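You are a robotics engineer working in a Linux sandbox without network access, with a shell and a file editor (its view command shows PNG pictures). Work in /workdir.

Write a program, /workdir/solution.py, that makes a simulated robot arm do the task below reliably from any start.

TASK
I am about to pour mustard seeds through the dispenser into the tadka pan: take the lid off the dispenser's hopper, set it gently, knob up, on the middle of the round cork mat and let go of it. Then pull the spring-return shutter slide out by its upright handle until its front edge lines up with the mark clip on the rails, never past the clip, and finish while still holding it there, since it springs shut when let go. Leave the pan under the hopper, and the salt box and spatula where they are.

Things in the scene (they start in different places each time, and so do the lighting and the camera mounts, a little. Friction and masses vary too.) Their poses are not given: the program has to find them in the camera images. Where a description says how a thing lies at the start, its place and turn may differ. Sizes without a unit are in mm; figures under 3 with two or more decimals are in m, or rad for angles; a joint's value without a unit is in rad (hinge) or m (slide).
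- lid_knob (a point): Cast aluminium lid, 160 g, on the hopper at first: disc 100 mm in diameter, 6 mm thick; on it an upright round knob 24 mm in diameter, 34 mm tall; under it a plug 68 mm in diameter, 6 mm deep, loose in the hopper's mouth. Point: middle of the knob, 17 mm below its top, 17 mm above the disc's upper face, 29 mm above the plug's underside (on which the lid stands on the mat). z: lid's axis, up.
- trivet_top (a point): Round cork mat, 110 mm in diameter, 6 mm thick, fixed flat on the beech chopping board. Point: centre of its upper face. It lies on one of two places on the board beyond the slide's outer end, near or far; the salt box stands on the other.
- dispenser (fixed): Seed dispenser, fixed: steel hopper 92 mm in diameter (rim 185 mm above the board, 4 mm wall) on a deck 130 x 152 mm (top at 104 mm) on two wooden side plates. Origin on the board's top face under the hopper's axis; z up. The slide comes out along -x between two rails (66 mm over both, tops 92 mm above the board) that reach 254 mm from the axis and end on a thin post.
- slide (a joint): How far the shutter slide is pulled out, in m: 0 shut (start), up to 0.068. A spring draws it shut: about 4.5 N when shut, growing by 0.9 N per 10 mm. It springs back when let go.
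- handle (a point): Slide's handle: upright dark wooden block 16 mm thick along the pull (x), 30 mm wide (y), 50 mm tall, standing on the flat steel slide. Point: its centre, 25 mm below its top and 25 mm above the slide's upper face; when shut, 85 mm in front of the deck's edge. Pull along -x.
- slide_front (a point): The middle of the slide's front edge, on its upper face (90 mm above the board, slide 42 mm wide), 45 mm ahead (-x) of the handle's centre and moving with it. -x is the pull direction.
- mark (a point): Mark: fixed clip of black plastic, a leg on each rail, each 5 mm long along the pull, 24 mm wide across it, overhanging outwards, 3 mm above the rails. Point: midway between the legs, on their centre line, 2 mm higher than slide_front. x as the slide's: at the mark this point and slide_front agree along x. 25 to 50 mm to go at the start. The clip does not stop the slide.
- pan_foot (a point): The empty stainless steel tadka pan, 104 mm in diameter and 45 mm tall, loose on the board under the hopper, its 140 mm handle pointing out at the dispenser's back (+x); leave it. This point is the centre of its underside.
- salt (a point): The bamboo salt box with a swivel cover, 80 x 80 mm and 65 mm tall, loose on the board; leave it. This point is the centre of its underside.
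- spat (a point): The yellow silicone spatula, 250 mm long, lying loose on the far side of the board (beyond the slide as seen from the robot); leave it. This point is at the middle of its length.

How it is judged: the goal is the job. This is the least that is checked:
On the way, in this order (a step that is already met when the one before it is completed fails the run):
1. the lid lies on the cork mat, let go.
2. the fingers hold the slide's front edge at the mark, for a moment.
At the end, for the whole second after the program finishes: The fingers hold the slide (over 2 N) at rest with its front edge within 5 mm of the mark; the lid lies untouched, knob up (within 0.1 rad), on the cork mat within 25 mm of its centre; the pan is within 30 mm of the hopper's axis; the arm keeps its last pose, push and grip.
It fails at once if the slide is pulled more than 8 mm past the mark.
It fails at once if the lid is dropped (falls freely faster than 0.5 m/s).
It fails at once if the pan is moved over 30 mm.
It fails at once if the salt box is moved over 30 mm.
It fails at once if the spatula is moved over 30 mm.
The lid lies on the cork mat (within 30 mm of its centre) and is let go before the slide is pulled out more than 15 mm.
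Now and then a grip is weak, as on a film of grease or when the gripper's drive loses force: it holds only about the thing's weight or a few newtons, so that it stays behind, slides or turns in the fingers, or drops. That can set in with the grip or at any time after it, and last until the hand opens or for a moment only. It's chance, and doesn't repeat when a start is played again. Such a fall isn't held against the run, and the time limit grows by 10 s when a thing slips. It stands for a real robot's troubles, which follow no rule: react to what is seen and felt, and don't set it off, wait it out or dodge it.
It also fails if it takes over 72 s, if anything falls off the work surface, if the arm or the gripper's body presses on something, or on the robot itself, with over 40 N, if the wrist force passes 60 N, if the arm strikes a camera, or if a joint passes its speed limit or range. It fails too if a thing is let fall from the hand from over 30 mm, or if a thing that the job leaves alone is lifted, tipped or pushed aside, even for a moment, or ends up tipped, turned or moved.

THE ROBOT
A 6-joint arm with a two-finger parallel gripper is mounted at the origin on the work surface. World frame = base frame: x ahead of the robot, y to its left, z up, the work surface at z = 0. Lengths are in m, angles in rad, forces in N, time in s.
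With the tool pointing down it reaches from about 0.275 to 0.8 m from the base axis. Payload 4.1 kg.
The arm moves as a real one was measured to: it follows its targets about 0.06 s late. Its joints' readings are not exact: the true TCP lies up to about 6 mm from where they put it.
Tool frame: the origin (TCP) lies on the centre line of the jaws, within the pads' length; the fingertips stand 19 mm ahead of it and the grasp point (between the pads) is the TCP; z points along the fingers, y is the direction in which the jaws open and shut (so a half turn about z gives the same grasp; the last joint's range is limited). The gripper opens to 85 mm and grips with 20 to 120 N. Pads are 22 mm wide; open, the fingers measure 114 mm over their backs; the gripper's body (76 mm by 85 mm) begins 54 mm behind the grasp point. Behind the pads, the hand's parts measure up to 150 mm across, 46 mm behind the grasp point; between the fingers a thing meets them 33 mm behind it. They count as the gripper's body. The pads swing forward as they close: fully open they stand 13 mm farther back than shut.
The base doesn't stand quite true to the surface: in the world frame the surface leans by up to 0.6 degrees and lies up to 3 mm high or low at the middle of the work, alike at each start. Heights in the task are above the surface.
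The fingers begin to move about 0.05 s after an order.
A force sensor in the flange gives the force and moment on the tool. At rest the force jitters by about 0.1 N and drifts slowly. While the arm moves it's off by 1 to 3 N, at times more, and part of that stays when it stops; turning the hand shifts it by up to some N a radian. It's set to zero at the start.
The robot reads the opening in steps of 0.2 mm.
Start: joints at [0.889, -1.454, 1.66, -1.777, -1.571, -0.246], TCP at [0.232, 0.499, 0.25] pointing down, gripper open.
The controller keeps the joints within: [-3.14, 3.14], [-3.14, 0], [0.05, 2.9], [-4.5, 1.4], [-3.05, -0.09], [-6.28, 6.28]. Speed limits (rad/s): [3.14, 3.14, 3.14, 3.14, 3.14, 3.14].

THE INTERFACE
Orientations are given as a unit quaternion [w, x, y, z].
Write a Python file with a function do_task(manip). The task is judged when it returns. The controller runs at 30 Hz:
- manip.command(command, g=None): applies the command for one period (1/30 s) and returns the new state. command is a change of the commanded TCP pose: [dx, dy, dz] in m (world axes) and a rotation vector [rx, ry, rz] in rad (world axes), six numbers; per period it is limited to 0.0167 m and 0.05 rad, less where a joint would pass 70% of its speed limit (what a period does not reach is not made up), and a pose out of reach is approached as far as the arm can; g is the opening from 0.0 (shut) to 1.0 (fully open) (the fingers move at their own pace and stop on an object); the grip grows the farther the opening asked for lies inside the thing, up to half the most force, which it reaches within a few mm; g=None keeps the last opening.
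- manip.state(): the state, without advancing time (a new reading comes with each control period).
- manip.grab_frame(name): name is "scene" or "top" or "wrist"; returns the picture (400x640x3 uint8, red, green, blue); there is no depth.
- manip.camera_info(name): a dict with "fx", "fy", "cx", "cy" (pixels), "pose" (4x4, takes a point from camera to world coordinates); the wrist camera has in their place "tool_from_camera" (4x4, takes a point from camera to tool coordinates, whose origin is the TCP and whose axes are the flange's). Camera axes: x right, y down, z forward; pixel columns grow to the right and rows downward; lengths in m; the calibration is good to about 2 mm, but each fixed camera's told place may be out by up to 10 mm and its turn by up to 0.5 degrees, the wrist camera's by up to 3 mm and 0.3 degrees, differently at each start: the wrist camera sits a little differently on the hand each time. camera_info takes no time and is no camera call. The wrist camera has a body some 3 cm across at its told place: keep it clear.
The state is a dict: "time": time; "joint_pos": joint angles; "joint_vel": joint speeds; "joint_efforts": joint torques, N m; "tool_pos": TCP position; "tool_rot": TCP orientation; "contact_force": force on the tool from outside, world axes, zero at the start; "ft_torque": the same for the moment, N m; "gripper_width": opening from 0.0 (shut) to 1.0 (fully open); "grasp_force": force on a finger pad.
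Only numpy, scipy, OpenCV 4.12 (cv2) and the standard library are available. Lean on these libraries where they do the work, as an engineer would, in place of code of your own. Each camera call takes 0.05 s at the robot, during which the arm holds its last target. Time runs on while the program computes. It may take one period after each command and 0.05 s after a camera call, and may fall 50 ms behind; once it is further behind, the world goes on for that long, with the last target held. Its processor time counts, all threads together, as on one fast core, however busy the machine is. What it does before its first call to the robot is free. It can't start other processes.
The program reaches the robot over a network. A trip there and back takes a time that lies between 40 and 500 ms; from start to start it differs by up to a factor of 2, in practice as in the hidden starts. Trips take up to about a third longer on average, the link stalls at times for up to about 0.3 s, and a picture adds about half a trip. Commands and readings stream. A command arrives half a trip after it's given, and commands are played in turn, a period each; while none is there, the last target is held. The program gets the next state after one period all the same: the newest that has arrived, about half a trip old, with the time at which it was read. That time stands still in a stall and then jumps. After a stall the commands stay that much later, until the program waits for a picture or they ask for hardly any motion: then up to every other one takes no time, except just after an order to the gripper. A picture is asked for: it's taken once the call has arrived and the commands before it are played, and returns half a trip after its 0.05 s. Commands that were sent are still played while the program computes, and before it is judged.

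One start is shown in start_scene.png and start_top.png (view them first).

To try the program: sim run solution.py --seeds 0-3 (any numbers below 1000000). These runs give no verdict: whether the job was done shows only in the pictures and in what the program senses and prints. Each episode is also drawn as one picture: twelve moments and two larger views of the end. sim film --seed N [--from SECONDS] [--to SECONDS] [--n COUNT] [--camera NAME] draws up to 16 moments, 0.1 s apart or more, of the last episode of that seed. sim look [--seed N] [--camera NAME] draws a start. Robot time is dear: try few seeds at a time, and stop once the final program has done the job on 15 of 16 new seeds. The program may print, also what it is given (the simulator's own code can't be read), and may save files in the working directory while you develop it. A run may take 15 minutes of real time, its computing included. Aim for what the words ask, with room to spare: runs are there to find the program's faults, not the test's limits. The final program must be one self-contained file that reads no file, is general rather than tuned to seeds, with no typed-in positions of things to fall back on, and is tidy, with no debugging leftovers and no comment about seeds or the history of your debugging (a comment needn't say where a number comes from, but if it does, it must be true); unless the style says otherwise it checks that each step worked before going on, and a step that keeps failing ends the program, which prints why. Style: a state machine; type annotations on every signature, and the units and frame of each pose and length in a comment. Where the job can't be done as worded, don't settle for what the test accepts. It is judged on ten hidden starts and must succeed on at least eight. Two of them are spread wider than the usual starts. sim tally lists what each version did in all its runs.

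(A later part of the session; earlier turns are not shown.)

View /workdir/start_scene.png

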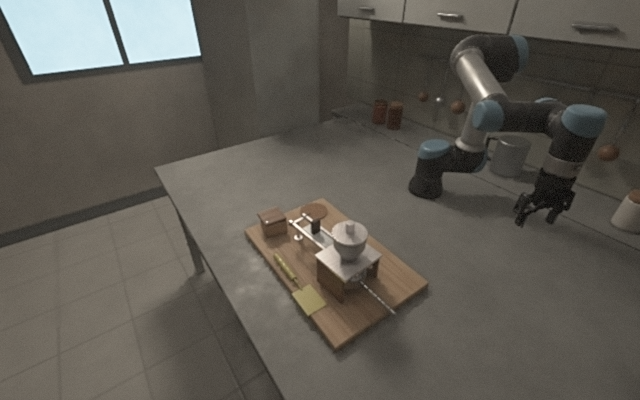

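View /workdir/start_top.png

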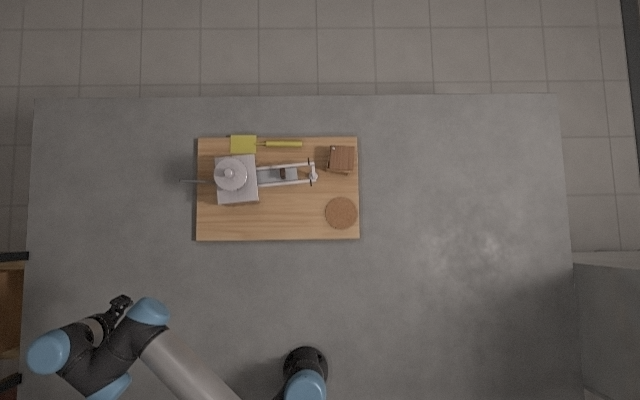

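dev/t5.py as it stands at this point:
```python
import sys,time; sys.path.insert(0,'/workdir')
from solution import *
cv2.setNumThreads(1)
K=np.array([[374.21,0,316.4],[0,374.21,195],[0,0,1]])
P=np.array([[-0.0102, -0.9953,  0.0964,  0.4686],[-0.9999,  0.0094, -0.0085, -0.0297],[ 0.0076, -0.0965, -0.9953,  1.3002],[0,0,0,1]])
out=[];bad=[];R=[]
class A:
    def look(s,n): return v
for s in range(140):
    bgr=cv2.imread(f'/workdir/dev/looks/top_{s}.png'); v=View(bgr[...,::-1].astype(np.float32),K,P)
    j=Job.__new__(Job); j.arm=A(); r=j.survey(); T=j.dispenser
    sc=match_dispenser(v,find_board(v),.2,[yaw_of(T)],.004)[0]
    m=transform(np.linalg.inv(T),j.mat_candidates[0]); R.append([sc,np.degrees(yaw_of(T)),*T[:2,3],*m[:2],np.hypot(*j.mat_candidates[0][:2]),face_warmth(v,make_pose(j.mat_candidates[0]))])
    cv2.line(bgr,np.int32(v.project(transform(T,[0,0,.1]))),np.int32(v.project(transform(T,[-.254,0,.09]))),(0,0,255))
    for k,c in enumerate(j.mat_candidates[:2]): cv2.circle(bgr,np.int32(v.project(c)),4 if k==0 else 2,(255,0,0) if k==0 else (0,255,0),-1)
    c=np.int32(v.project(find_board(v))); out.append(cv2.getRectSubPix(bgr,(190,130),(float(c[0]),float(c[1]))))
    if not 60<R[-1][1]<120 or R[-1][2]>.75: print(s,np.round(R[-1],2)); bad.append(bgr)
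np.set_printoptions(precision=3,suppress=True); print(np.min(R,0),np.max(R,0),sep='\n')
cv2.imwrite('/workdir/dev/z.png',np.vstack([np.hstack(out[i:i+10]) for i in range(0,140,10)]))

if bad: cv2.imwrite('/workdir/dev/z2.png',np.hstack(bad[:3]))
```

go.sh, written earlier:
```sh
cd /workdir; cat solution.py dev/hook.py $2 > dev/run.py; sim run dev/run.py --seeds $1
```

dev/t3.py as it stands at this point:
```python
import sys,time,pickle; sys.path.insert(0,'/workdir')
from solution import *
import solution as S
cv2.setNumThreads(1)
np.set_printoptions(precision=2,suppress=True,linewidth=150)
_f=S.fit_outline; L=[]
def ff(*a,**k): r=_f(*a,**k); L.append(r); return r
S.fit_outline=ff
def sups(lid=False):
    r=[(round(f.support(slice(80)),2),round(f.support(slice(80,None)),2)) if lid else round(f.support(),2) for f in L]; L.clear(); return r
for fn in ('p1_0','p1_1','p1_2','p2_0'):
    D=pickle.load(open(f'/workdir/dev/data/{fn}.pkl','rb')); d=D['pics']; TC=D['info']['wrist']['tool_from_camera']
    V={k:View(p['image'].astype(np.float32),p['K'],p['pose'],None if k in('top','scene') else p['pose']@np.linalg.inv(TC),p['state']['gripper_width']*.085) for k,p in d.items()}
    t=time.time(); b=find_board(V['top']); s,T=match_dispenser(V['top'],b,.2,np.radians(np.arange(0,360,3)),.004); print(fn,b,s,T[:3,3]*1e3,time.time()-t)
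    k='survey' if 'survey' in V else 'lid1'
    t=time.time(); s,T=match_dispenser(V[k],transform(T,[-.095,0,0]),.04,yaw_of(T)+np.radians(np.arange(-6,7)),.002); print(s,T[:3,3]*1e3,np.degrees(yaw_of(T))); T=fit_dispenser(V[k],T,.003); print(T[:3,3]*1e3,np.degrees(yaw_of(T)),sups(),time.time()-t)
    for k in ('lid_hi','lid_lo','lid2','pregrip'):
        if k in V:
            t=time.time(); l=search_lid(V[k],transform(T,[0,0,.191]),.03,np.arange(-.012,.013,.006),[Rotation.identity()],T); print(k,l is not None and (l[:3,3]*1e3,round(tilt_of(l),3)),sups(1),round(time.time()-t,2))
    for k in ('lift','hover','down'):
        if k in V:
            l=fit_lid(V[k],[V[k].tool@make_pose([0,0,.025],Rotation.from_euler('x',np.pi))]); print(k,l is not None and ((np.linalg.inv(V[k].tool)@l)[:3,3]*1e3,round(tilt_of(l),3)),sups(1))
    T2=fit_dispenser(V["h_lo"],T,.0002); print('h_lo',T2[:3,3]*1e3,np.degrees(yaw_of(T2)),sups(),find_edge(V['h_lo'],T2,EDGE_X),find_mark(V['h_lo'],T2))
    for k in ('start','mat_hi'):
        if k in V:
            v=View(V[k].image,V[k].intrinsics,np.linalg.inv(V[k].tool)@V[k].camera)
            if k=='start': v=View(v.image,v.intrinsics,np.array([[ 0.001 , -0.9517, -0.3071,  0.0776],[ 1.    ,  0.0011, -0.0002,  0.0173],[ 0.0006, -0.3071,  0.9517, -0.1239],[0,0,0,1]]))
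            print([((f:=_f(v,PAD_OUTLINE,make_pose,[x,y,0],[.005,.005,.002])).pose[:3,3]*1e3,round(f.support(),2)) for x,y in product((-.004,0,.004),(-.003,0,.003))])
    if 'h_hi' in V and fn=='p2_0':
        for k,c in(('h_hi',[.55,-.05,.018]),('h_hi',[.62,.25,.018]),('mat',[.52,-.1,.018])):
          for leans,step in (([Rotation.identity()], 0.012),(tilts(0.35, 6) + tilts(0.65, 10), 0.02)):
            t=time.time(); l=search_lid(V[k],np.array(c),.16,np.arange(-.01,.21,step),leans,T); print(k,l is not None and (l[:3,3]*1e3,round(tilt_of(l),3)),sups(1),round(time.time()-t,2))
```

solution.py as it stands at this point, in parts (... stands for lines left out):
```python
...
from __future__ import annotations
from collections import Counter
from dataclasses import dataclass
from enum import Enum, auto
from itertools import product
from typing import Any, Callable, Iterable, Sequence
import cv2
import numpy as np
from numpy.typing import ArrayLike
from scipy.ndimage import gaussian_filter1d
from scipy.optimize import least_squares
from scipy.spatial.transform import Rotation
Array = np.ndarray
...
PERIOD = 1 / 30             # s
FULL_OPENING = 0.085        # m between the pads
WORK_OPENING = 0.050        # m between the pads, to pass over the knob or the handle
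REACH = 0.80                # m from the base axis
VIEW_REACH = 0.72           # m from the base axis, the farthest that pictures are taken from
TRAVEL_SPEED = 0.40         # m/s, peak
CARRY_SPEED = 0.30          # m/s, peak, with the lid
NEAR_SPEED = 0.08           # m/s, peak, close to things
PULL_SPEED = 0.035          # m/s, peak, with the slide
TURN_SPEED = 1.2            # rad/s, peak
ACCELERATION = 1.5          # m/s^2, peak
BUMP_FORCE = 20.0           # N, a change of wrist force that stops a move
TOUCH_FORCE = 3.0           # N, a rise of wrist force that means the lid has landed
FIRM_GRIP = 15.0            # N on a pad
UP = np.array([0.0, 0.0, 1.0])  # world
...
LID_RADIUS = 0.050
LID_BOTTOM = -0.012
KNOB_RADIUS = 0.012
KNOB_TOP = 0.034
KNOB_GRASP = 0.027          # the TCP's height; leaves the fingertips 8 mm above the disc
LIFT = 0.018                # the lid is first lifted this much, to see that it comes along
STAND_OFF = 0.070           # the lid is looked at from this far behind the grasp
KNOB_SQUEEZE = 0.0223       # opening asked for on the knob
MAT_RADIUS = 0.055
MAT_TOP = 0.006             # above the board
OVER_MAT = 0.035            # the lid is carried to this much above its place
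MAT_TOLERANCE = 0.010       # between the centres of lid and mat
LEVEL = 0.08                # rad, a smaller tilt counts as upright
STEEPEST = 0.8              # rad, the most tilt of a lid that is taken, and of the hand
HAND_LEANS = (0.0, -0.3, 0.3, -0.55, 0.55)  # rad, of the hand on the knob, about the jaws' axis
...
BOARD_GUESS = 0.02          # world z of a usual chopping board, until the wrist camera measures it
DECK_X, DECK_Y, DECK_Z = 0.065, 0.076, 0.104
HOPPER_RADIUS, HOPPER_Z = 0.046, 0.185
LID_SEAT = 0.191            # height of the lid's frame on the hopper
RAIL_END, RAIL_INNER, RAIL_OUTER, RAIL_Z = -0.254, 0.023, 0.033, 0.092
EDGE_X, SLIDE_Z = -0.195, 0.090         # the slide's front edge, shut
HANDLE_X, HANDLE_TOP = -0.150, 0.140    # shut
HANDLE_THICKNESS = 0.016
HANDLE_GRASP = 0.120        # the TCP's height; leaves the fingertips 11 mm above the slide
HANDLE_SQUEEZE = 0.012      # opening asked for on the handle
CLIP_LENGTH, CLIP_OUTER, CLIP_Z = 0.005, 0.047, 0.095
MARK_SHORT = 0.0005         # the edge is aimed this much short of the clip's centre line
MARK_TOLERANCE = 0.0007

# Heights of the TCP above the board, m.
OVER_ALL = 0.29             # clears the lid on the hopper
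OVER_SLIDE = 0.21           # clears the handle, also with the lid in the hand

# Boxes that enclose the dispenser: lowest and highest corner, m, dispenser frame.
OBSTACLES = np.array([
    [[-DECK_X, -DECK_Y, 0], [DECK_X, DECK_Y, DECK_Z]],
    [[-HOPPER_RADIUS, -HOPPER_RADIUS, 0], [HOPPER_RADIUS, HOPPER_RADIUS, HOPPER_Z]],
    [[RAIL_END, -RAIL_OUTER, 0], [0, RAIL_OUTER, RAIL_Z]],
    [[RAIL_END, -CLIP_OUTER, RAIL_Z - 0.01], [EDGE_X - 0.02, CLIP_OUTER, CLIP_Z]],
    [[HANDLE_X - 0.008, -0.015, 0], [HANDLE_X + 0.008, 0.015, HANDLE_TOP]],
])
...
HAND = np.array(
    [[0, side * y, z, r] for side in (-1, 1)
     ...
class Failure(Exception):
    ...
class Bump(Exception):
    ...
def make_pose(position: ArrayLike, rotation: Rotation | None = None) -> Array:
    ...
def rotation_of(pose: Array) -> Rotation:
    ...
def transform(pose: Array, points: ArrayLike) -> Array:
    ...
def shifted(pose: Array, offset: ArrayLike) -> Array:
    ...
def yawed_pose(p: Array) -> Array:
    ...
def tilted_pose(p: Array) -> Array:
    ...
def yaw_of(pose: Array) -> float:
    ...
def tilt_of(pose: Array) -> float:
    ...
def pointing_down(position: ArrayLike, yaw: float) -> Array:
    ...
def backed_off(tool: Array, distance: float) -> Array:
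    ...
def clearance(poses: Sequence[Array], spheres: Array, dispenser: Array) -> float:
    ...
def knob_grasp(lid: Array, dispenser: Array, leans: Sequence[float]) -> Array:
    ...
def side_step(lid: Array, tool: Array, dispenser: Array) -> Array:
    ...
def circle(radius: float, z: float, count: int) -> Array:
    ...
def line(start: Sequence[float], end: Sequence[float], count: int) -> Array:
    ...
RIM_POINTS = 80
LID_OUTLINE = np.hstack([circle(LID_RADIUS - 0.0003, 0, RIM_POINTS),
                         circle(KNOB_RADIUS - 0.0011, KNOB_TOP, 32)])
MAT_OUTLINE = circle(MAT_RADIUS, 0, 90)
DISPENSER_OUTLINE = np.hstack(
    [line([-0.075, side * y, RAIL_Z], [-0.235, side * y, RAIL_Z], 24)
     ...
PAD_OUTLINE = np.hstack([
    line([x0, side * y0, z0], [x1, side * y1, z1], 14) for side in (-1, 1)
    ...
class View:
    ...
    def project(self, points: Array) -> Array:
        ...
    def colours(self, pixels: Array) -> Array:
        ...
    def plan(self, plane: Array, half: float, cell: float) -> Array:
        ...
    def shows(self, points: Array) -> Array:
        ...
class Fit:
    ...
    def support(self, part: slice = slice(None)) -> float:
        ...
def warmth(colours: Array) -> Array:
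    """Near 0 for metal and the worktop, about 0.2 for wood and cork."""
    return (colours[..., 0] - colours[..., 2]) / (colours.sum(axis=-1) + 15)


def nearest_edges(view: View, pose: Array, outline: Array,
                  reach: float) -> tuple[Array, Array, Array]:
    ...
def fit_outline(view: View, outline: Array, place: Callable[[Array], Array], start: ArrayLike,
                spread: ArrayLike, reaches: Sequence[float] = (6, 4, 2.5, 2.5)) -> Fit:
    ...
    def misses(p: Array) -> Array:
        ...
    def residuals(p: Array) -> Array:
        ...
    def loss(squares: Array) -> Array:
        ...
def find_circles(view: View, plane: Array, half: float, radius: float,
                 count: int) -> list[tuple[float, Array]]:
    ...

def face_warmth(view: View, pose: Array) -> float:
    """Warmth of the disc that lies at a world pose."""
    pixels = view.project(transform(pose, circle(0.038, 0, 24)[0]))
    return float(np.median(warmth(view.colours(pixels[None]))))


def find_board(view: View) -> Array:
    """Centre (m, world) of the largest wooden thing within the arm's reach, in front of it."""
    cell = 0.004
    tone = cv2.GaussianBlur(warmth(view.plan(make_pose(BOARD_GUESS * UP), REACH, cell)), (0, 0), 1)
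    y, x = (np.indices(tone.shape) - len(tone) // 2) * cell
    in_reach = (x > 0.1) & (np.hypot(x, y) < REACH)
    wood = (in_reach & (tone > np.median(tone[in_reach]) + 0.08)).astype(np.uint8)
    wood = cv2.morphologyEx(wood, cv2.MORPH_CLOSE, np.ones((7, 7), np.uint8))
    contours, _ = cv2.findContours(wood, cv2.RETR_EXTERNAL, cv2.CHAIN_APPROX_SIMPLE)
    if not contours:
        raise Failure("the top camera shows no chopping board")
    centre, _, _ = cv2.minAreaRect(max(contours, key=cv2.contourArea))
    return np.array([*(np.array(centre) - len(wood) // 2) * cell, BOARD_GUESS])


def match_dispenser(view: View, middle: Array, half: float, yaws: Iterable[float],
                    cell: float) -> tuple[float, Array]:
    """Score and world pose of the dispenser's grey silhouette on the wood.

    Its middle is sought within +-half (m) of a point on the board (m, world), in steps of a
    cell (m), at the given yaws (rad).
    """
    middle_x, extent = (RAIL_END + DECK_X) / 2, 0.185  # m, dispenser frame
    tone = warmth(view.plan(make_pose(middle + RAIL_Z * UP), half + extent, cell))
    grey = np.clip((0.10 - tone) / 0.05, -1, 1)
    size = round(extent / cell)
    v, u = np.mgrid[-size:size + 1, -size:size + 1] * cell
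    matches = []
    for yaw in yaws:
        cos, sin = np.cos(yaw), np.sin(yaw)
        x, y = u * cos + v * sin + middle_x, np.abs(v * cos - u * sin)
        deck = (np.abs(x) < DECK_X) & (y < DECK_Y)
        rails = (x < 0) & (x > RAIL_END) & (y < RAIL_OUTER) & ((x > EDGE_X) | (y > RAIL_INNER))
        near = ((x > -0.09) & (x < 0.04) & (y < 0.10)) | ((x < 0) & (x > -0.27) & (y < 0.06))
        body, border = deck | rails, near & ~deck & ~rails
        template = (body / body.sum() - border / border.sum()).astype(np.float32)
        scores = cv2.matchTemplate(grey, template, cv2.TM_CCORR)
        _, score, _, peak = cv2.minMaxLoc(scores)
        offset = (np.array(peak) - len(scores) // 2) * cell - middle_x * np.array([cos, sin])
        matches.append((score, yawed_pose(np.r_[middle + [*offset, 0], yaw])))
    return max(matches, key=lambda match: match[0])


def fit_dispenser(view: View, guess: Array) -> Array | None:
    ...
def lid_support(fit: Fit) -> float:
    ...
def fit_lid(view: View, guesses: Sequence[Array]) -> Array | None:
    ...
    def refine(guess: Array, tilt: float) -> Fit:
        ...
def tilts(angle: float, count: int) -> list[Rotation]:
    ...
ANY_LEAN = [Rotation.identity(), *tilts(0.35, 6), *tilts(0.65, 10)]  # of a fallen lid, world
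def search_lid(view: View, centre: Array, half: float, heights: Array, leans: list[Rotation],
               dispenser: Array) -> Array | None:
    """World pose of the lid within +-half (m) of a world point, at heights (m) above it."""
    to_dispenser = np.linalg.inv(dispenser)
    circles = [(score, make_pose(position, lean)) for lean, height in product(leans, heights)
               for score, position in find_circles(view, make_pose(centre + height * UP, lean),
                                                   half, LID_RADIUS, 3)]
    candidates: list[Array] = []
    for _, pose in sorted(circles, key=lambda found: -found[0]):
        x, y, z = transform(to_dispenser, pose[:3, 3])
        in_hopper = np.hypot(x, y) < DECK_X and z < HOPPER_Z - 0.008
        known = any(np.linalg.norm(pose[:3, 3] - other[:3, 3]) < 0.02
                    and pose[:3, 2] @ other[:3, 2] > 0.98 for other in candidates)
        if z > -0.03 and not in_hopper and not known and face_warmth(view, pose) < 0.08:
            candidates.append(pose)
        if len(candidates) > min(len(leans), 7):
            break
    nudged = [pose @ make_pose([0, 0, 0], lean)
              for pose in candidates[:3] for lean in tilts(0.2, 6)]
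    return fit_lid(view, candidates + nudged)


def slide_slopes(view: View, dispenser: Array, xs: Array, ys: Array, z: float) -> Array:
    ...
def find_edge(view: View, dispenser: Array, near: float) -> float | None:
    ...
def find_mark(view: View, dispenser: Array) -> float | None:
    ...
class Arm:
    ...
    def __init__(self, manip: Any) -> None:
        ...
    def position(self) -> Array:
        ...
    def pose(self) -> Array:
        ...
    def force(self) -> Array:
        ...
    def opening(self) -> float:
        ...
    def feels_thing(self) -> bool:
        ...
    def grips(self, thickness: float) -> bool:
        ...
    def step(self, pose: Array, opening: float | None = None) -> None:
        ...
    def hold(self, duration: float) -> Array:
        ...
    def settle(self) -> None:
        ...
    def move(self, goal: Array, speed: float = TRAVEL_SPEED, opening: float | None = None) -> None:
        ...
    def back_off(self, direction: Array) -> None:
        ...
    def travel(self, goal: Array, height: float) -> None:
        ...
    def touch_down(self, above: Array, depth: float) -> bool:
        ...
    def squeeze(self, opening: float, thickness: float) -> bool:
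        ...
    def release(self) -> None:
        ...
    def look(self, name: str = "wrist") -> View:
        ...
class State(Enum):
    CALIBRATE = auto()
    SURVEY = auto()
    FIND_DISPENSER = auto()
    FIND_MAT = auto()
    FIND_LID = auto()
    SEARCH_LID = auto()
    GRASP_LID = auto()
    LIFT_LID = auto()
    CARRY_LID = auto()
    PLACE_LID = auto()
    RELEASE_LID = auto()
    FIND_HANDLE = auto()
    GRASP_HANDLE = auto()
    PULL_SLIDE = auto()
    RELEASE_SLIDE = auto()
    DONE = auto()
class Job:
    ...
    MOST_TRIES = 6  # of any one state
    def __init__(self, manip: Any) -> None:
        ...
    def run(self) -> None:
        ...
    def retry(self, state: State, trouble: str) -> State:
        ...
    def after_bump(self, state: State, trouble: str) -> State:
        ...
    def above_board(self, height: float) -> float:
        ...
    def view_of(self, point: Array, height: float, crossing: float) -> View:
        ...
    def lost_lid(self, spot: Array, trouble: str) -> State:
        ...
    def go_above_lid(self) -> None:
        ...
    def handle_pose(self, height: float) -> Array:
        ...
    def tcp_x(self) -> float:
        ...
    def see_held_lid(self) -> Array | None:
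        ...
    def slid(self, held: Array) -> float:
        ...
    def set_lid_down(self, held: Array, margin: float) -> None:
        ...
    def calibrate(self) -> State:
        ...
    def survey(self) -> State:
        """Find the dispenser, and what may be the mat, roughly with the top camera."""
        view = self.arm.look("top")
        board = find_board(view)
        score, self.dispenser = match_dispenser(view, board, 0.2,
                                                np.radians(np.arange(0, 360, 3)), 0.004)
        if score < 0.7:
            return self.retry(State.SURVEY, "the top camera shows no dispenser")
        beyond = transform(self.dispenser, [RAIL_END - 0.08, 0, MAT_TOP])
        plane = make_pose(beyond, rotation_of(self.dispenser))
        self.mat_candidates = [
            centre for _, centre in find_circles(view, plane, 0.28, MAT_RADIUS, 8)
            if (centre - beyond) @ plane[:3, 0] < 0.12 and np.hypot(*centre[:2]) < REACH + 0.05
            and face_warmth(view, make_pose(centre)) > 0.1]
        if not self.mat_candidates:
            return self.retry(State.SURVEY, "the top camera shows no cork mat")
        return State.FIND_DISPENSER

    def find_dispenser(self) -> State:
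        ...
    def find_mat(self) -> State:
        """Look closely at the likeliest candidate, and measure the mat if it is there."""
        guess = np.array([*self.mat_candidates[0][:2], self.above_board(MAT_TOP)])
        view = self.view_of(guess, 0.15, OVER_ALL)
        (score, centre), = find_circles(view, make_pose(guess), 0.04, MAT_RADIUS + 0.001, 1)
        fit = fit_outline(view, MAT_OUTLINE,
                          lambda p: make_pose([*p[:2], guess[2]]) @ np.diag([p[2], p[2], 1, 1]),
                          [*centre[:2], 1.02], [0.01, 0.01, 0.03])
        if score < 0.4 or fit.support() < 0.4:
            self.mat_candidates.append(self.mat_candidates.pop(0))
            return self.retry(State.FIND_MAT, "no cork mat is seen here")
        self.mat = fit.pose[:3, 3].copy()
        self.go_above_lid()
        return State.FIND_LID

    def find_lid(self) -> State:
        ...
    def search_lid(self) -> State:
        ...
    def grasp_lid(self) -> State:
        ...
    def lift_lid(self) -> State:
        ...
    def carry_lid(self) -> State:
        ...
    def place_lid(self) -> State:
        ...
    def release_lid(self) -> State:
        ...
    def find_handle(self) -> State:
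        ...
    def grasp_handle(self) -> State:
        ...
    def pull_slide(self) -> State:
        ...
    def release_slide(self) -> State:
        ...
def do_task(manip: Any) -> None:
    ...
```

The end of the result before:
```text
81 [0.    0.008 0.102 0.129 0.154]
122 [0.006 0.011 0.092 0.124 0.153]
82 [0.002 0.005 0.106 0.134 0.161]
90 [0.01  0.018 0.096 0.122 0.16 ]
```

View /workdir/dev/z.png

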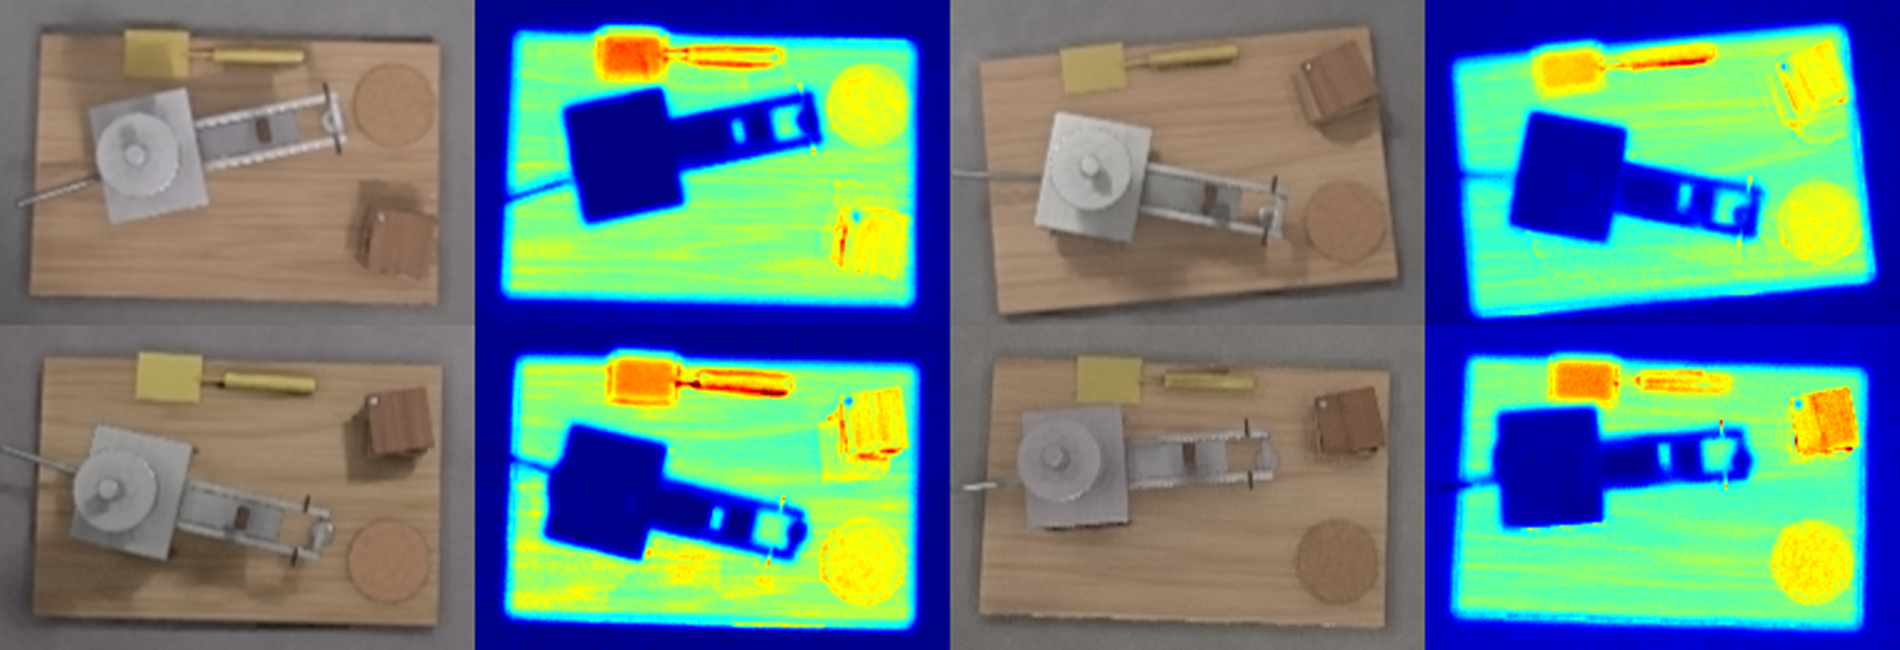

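```bash
cd /workdir; python3 - <<'E'
exec(open('/workdir/dev/ed.py').read())
rep('''    """Near 0 for metal and the worktop, about 0.2 for wood and cork."""
    return (colours[..., 0] - colours[..., 2]) / (colours.sum(axis=-1) + 15)
''','''    """Near 0 for metal and the worktop, 0.1 to 0.2 for wood and cork."""
    return (colours[..., 0] - colours[..., 2]) / (colours.sum(axis=-1) + 15)


def wood_threshold(tones: Array) -> float:
    """The warmth that best parts wood from grey things among these, in the present light."""
    levels = np.clip(1000 * tones + 40, 0, 200).astype(np.uint8).reshape(1, -1)
    return (cv2.threshold(levels, 0, 1, cv2.THRESH_OTSU)[0] - 40) / 1000
''')
rep("tone > np.median(tone[in_reach]) + 0.08","tone > wood_threshold(tone[in_reach])")
rep("np.clip((0.10 - tone) / 0.05, -1, 1)","np.clip((wood_threshold(tone) - tone) / 0.03, -1, 1)")
rep("face_warmth(view, make_pose(centre)) > 0.1]","face_warmth(view, make_pose(centre)) > METAL_WARMTH]")
rep("face_warmth(view, pose) < 0.08:","face_warmth(view, pose) < METAL_WARMTH:")
rep('''# Heights of the TCP''','''METAL_WARMTH = 0.08         # see warmth(): parts the lid's colour from the mat's

# Heights of the TCP''')
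save()
E
python3 dev/t5.py; cat > dev/t8.py <<'E'
import sys,time,pickle; sys.path.insert(0,'/workdir')
from solution import *
for fn,k in (('p1_0','mat_hi'),('p1_0','mat_lo'),('p1_1','mat_hi'),('p1_1','mat_lo'),('p1_2','mat_hi'),('p1_2','mat_lo'),('p2_0','mat'),('p1_1','h_hi')):
    p=pickle.load(open(f'/workdir/dev/data/{fn}.pkl','rb'))['pics'][k]; v=View(p['image'].astype(np.float32),p['K'],p['pose']); r=[]
    for s,c in find_circles(v,make_pose([.58,-.2,.027]),.2,.056,4):
        f=fit_outline(v,MAT_OUTLINE,lambda p: make_pose([*p[:2],.027])@np.diag([p[2],p[2],1,1]),[*c[:2],1.02],[.01,.01,.03]); r.append((round(s,2),round(f.support(),2),round(float(f.pose[0,0]),2)))
    print(fn,k,r)
E
python3 dev/t8.py; python3 dev/t3.py 2>&1 | grep -A2 '^p[12]_' | cut -c1-150
```

View /workdir/dev/z.png

```text
[ 1.655 69.     0.422 -0.034 -0.396 -0.192  0.426  0.132]
[  1.793 111.      0.711   0.292  -0.294   0.206   0.749   0.186]
p1_0 mat_hi [(0.65, 0.86, 1.06), (0.49, 0.31, 1.01), (0.32, 0.36, 0.99), (0.29, 0.36, 1.04)]
p1_0 mat_lo [(0.67, 0.73, 1.01), (0.47, 0.41, 1.02), (0.42, 0.23, 0.99), (0.34, 0.33, 1.03)]
p1_1 mat_hi [(0.54, 0.66, 1.04), (0.54, 0.46, 0.98), (0.35, 0.34, 0.99), (0.35, 0.31, 1.01)]
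p1_1 mat_lo [(0.55, 0.73, 1.05), (0.49, 0.31, 0.99), (0.33, 0.23, 1.0), (0.32, 0.37, 0.97)]
p1_2 mat_hi [(0.72, 0.72, 1.05), (0.47, 0.32, 0.96), (0.44, 0.34, 1.03), (0.29, 0.21, 1.05)]
p1_2 mat_lo [(0.7, 0.78, 1.01), (0.49, 0.33, 1.04), (0.33, 0.29, 1.03), (0.32, 0.18, 1.01)]
p2_0 mat [(0.67, 0.71, 1.03), (0.36, 0.35, 1.0), (0.35, 0.28, 0.99), (0.32, 0.26, 0.98)]
p1_1 h_hi [(0.5, 0.76, 1.08), (0.45, 0.36, 1.0), (0.44, 0.3, 0.98), (0.39, 0.38, 0.99)]
p1_0 [0.56 0.09 0.02] 1.6590325832366943 [540.34 264.72  20.  ] 0.06319570541381836
1.6861153841018677 [535.75 259.72  20.  ] 71.00000000000001
Traceback (most recent call last):
```

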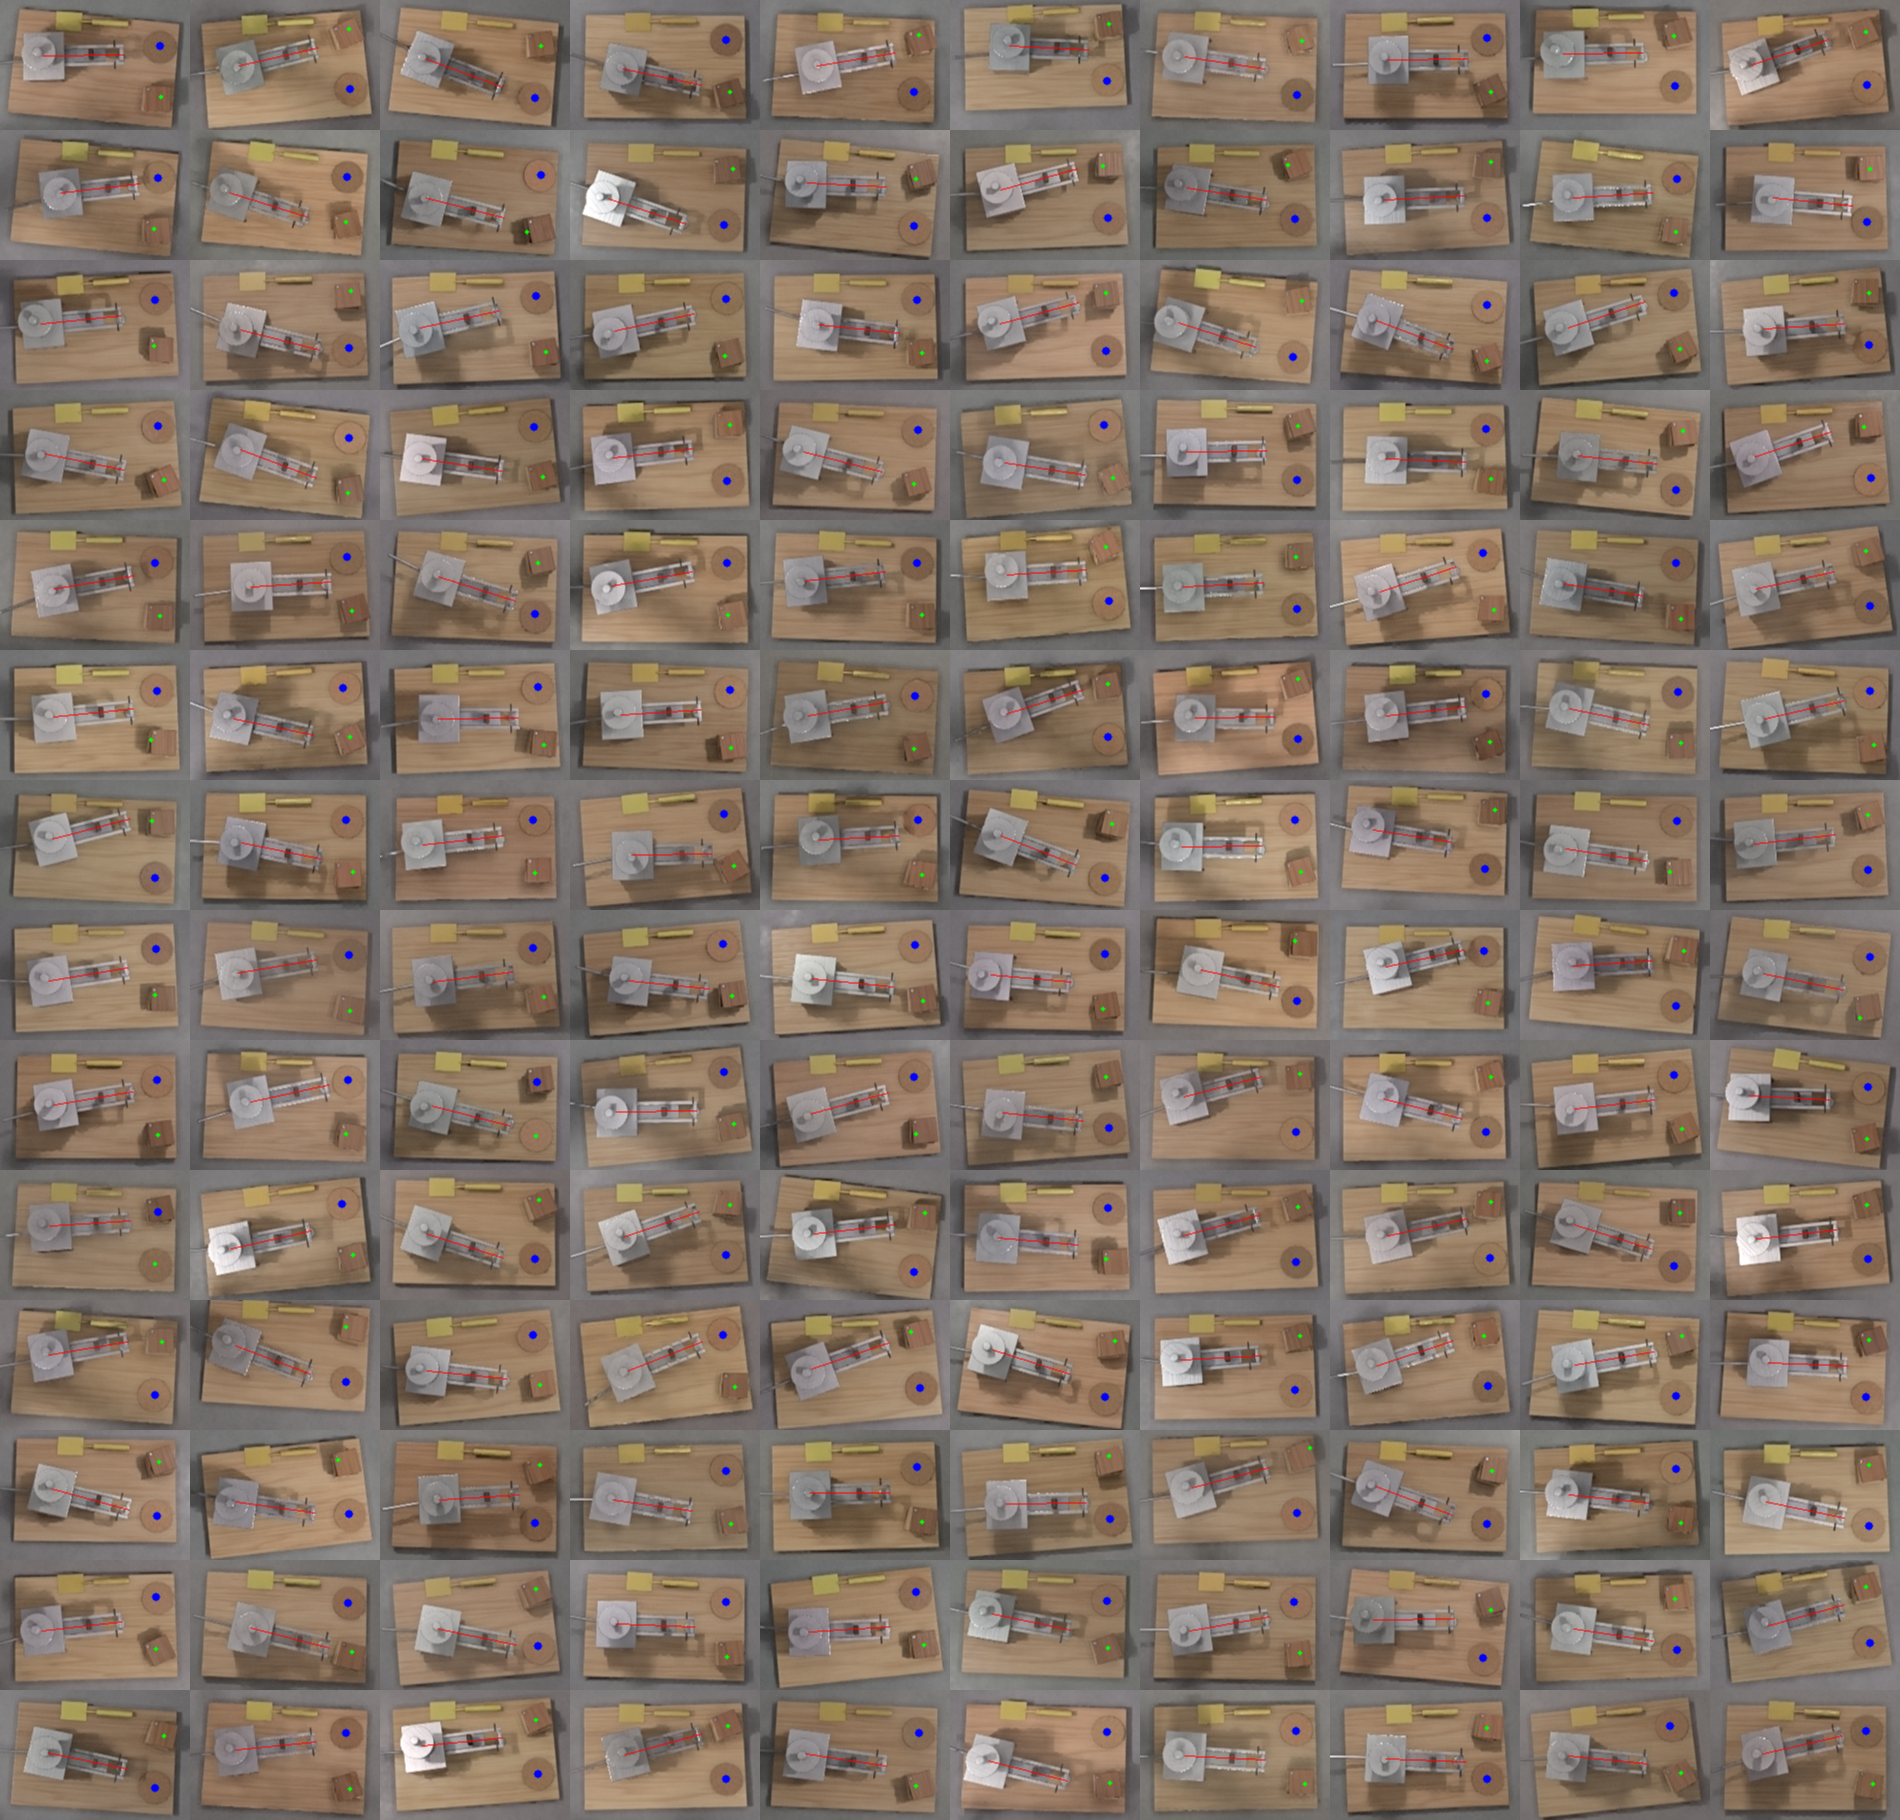

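```bash
cd /workdir; cat > dev/t9.py <<'E'
import sys,time,pickle; sys.path.insert(0,'/workdir')
from solution import *
np.set_printoptions(precision=3,suppress=True,linewidth=180)
def grain(v,c,cell,half=.032):
    im=np.log(v.plan(make_pose(c),half,cell).mean(2)+8)
    im=cv2.GaussianBlur(im,(0,0),.7)-cv2.GaussianBlur(im,(0,0),3)
    g=cv2.Sobel(im,-1,1,0)+1j*cv2.Sobel(im,-1,0,1); g=g[1:-1,1:-1]
    return abs((g*g/(abs(g)**2+1e-9)).mean()),abs((g*g).sum())/(abs(g)**2).sum(),np.sqrt((abs(g)**2).mean())
for fn,k in (('p1_0','mat_hi'),('p1_0','mat_lo'),('p1_1','mat_hi'),('p1_1','mat_lo'),('p1_2','mat_hi'),('p1_2','mat_lo'),('p2_0','mat'),('p1_1','h_hi')):
    p=pickle.load(open(f'/workdir/dev/data/{fn}.pkl','rb'))['pics'][k]; v=View(p['image'].astype(np.float32),p['K'],p['pose'])
    print(fn,k,[np.array(grain(v,c,.001)) for s,c in find_circles(v,make_pose([.58,-.2,.027]),.2,.056,3)])
K=np.array([[374.21,0,316.4],[0,374.21,195],[0,0,1]])
P=np.array([[-0.0102, -0.9953,  0.0964,  0.4686],[-0.9999,  0.0094, -0.0085, -0.0297],[ 0.0076, -0.0965, -0.9953,  1.3002],[0,0,0,1]])
class A:
    def look(s,n): return v
M=[];S=[]
for s in range(140):
    v=View(cv2.imread(f'/workdir/dev/looks/top_{s}.png')[...,::-1].astype(np.float32),K,P)
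    j=Job.__new__(Job); j.arm=A(); j.survey(); c=j.mat_candidates
    if s in(82,90): c=[c[1],c[0]]
    M.append(grain(v,c[0],.003)); S+=[grain(v,x,.003) for x in c[1:2]]
print(np.percentile(M,[0,5,50,95,100],0)); print(np.percentile(S,[0,5,50,95,100],0))
E
python3 dev/t9.py
```

```text
p1_0 mat_hi [array([0.071, 0.133, 0.067], dtype=float32), array([0.398, 0.731, 0.045], dtype=float32), array([0.059, 0.085, 0.064], dtype=float32)]
p1_0 mat_lo [array([0.083, 0.126, 0.083], dtype=float32), array([0.52 , 0.87 , 0.059], dtype=float32), array([0.262, 0.93 , 0.211], dtype=float32)]
p1_1 mat_hi [array([0.051, 0.139, 0.077], dtype=float32), array([0.646, 0.936, 0.087], dtype=float32), array([0.056, 0.772, 0.215], dtype=float32)]
p1_1 mat_lo [array([0.068, 0.149, 0.094], dtype=float32), array([0.685, 0.96 , 0.098], dtype=float32), array([0.272, 0.874, 0.792], dtype=float32)]
p1_2 mat_hi [array([0.112, 0.169, 0.076], dtype=float32), array([0.493, 0.831, 0.057], dtype=float32), array([0.558, 0.877, 0.207], dtype=float32)]
p1_2 mat_lo [array([0.119, 0.177, 0.094], dtype=float32), array([0.621, 0.912, 0.071], dtype=float32), array([0.506, 0.671, 0.238], dtype=float32)]
p2_0 mat [array([0.113, 0.186, 0.097], dtype=float32), array([0.504, 0.724, 0.075], dtype=float32), array([0.709, 0.913, 0.073], dtype=float32)]
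p1_1 h_hi [array([0.061, 0.149, 0.055], dtype=float32), array([0.614, 0.925, 0.08 ], dtype=float32), array([0.673, 0.94 , 0.136], dtype=float32)]
[[0.009 0.013 0.049]
 [0.019 0.035 0.052]
 [0.076 0.123 0.059]
 [0.163 0.254 0.073]
 [0.285 0.671 0.101]]
[[0.023 0.038 0.058]
 [0.258 0.123 0.09 ]
 [0.46  0.58  0.164]
 [0.662 0.889 0.401]
 [0.799 0.937 0.66 ]]
```

```bash
cd /workdir; python3 - <<'E'
exec(open('/workdir/dev/ed.py').read())
rep('''def find_board(''','''def grain(view: View, centre: Array, cell: float) -> float:
    """How much the texture around a world point (m) runs one way, seen at a cell (m) a pixel.

    About 0.1 for cork, and 0.4 or more for the bamboo of the salt box.
    """
    image = np.log(view.plan(make_pose(centre), 0.032, cell).mean(axis=2) + 8)
    image = cv2.GaussianBlur(image, (0, 0), 0.7) - cv2.GaussianBlur(image, (0, 0), 3)
    directions = np.arctan2(cv2.Sobel(image, -1, 0, 1), cv2.Sobel(image, -1, 1, 0))[1:-1, 1:-1]
    return float(abs(np.exp(2j * directions).mean()))


def find_board(''')
rep("if score < 0.7:","if score < 1.2:")
between("        self.mat_candidates = [\n            centre for","        if not self.mat_candidates:",'''        circles = sorted(find_circles(view, plane, 0.28, MAT_RADIUS, 8),
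                         key=lambda found: 0.5 * grain(view, found[1], 0.003) - found[0])
        self.mat_candidates = [
            centre for _, centre in circles
            if (centre - beyond) @ plane[:3, 0] < 0.12 and np.hypot(*centre[:2]) < REACH + 0.05
            and face_warmth(view, make_pose(centre)) > METAL_WARMTH][:3]
''')
rep("(score, centre), = find_circles(view, make_pose(guess), 0.04, MAT_RADIUS + 0.001, 1)","_, centre = find_circles(view, make_pose(guess), 0.04, MAT_RADIUS + 0.001, 1)[0]")
rep("if score < 0.4 or fit.support() < 0.4:","if fit.support() < 0.45 or grain(view, centre, 0.001) > 0.27:")
save()
E
python3 dev/t5.py; cp dev/z.png dev/z2.png
t(){ (cat dev/drop.py; echo "DROP_AT=$2") > dev/inj.py; bash dev/go.sh $1 dev/inj.py; }; t 1 0.12; t 82 0.03; t 90 0.27
```

View /workdir/dev/z2.png

```text
[ 1.655 69.     0.422 -0.034 -0.396 -0.192  0.426  0.132]
[  1.793 111.      0.711   0.292  -0.294   0.206   0.749   0.186]
seed 1: ran (21.3 s, 1.31 s of it while the program computed)
  peaks (forces smoothed over 0.04 s; joint_speed as a share of its limit): {'wrist_N': 3.25, 'joint_speed': 0.45}
  printed:
      0.0 s  CALIBRATE
      0.3 s  SURVEY
      0.9 s  FIND_DISPENSER
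      4.8 s  FIND_MAT
     10.3 s  FIND_LID
     10.7 s  GRASP_LID
     12.9 s  LIFT_LID
     13.8 s  CARRY_LID
             the lid fell on the way
     16.5 s  SEARCH_LID
    Stopped: the dispenser leaves no room for the hand at the knob
    saved 4
seed 1 drawn, picture: /workdir/pics/film_10_1.png
1 run
seed 82: ran (21.07 s, 1.32 s of it while the program computed)
  peaks (forces smoothed over 0.04 s; joint_speed as a share of its limit): {'wrist_N': 2.83, 'joint_speed': 0.34}
  printed:
      0.0 s  CALIBRATE
      0.4 s  SURVEY
      1.0 s  FIND_DISPENSER
      4.3 s  FIND_MAT
      9.8 s  FIND_LID
     10.3 s  GRASP_LID
     12.6 s  LIFT_LID
     13.5 s  CARRY_LID
             the lid fell on the way
     15.8 s  SEARCH_LID
    Stopped: the dispenser leaves no room for the hand at the knob
    saved 5
seed 82 drawn, picture: /workdir/pics/film_11_82.png
1 run
seed 90: ran (46.78 s, 1.54 s of it while the program computed)
  peaks (forces smoothed over 0.04 s; joint_speed as a share of its limit): {'wrist_N': 12.87, 'joint_speed': 0.48}
  printed:
      0.0 s  CALIBRATE
      0.4 s  SURVEY
      1.0 s  FIND_DISPENSER
      4.9 s  FIND_MAT
             no cork mat is seen here
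      7.6 s  FIND_MAT
     13.2 s  FIND_LID
     13.8 s  GRASP_LID
     16.2 s  LIFT_LID
     17.2 s  CARRY_LID
             the lid fell on the way
     19.8 s  SEARCH_LID
     24.8 s  FIND_LID
     25.3 s  GRASP_LID
     27.6 s  LIFT_LID
     28.5 s  CARRY_LID
     31.7 s  PLACE_LID
     34.7 s  RELEASE_LID
     35.6 s  FIND_LID
             the lid stands 1.0 mm from the mat's centre
     36.1 s  FIND_HANDLE
     40.0 s  GRASP_HANDLE
     42.5 s  PULL_SLIDE
             the edge is held 0.4 mm short of the clip's middle
    saved 6
seed 90 drawn, picture: /workdir/pics/film_12_90.png
1 run
```

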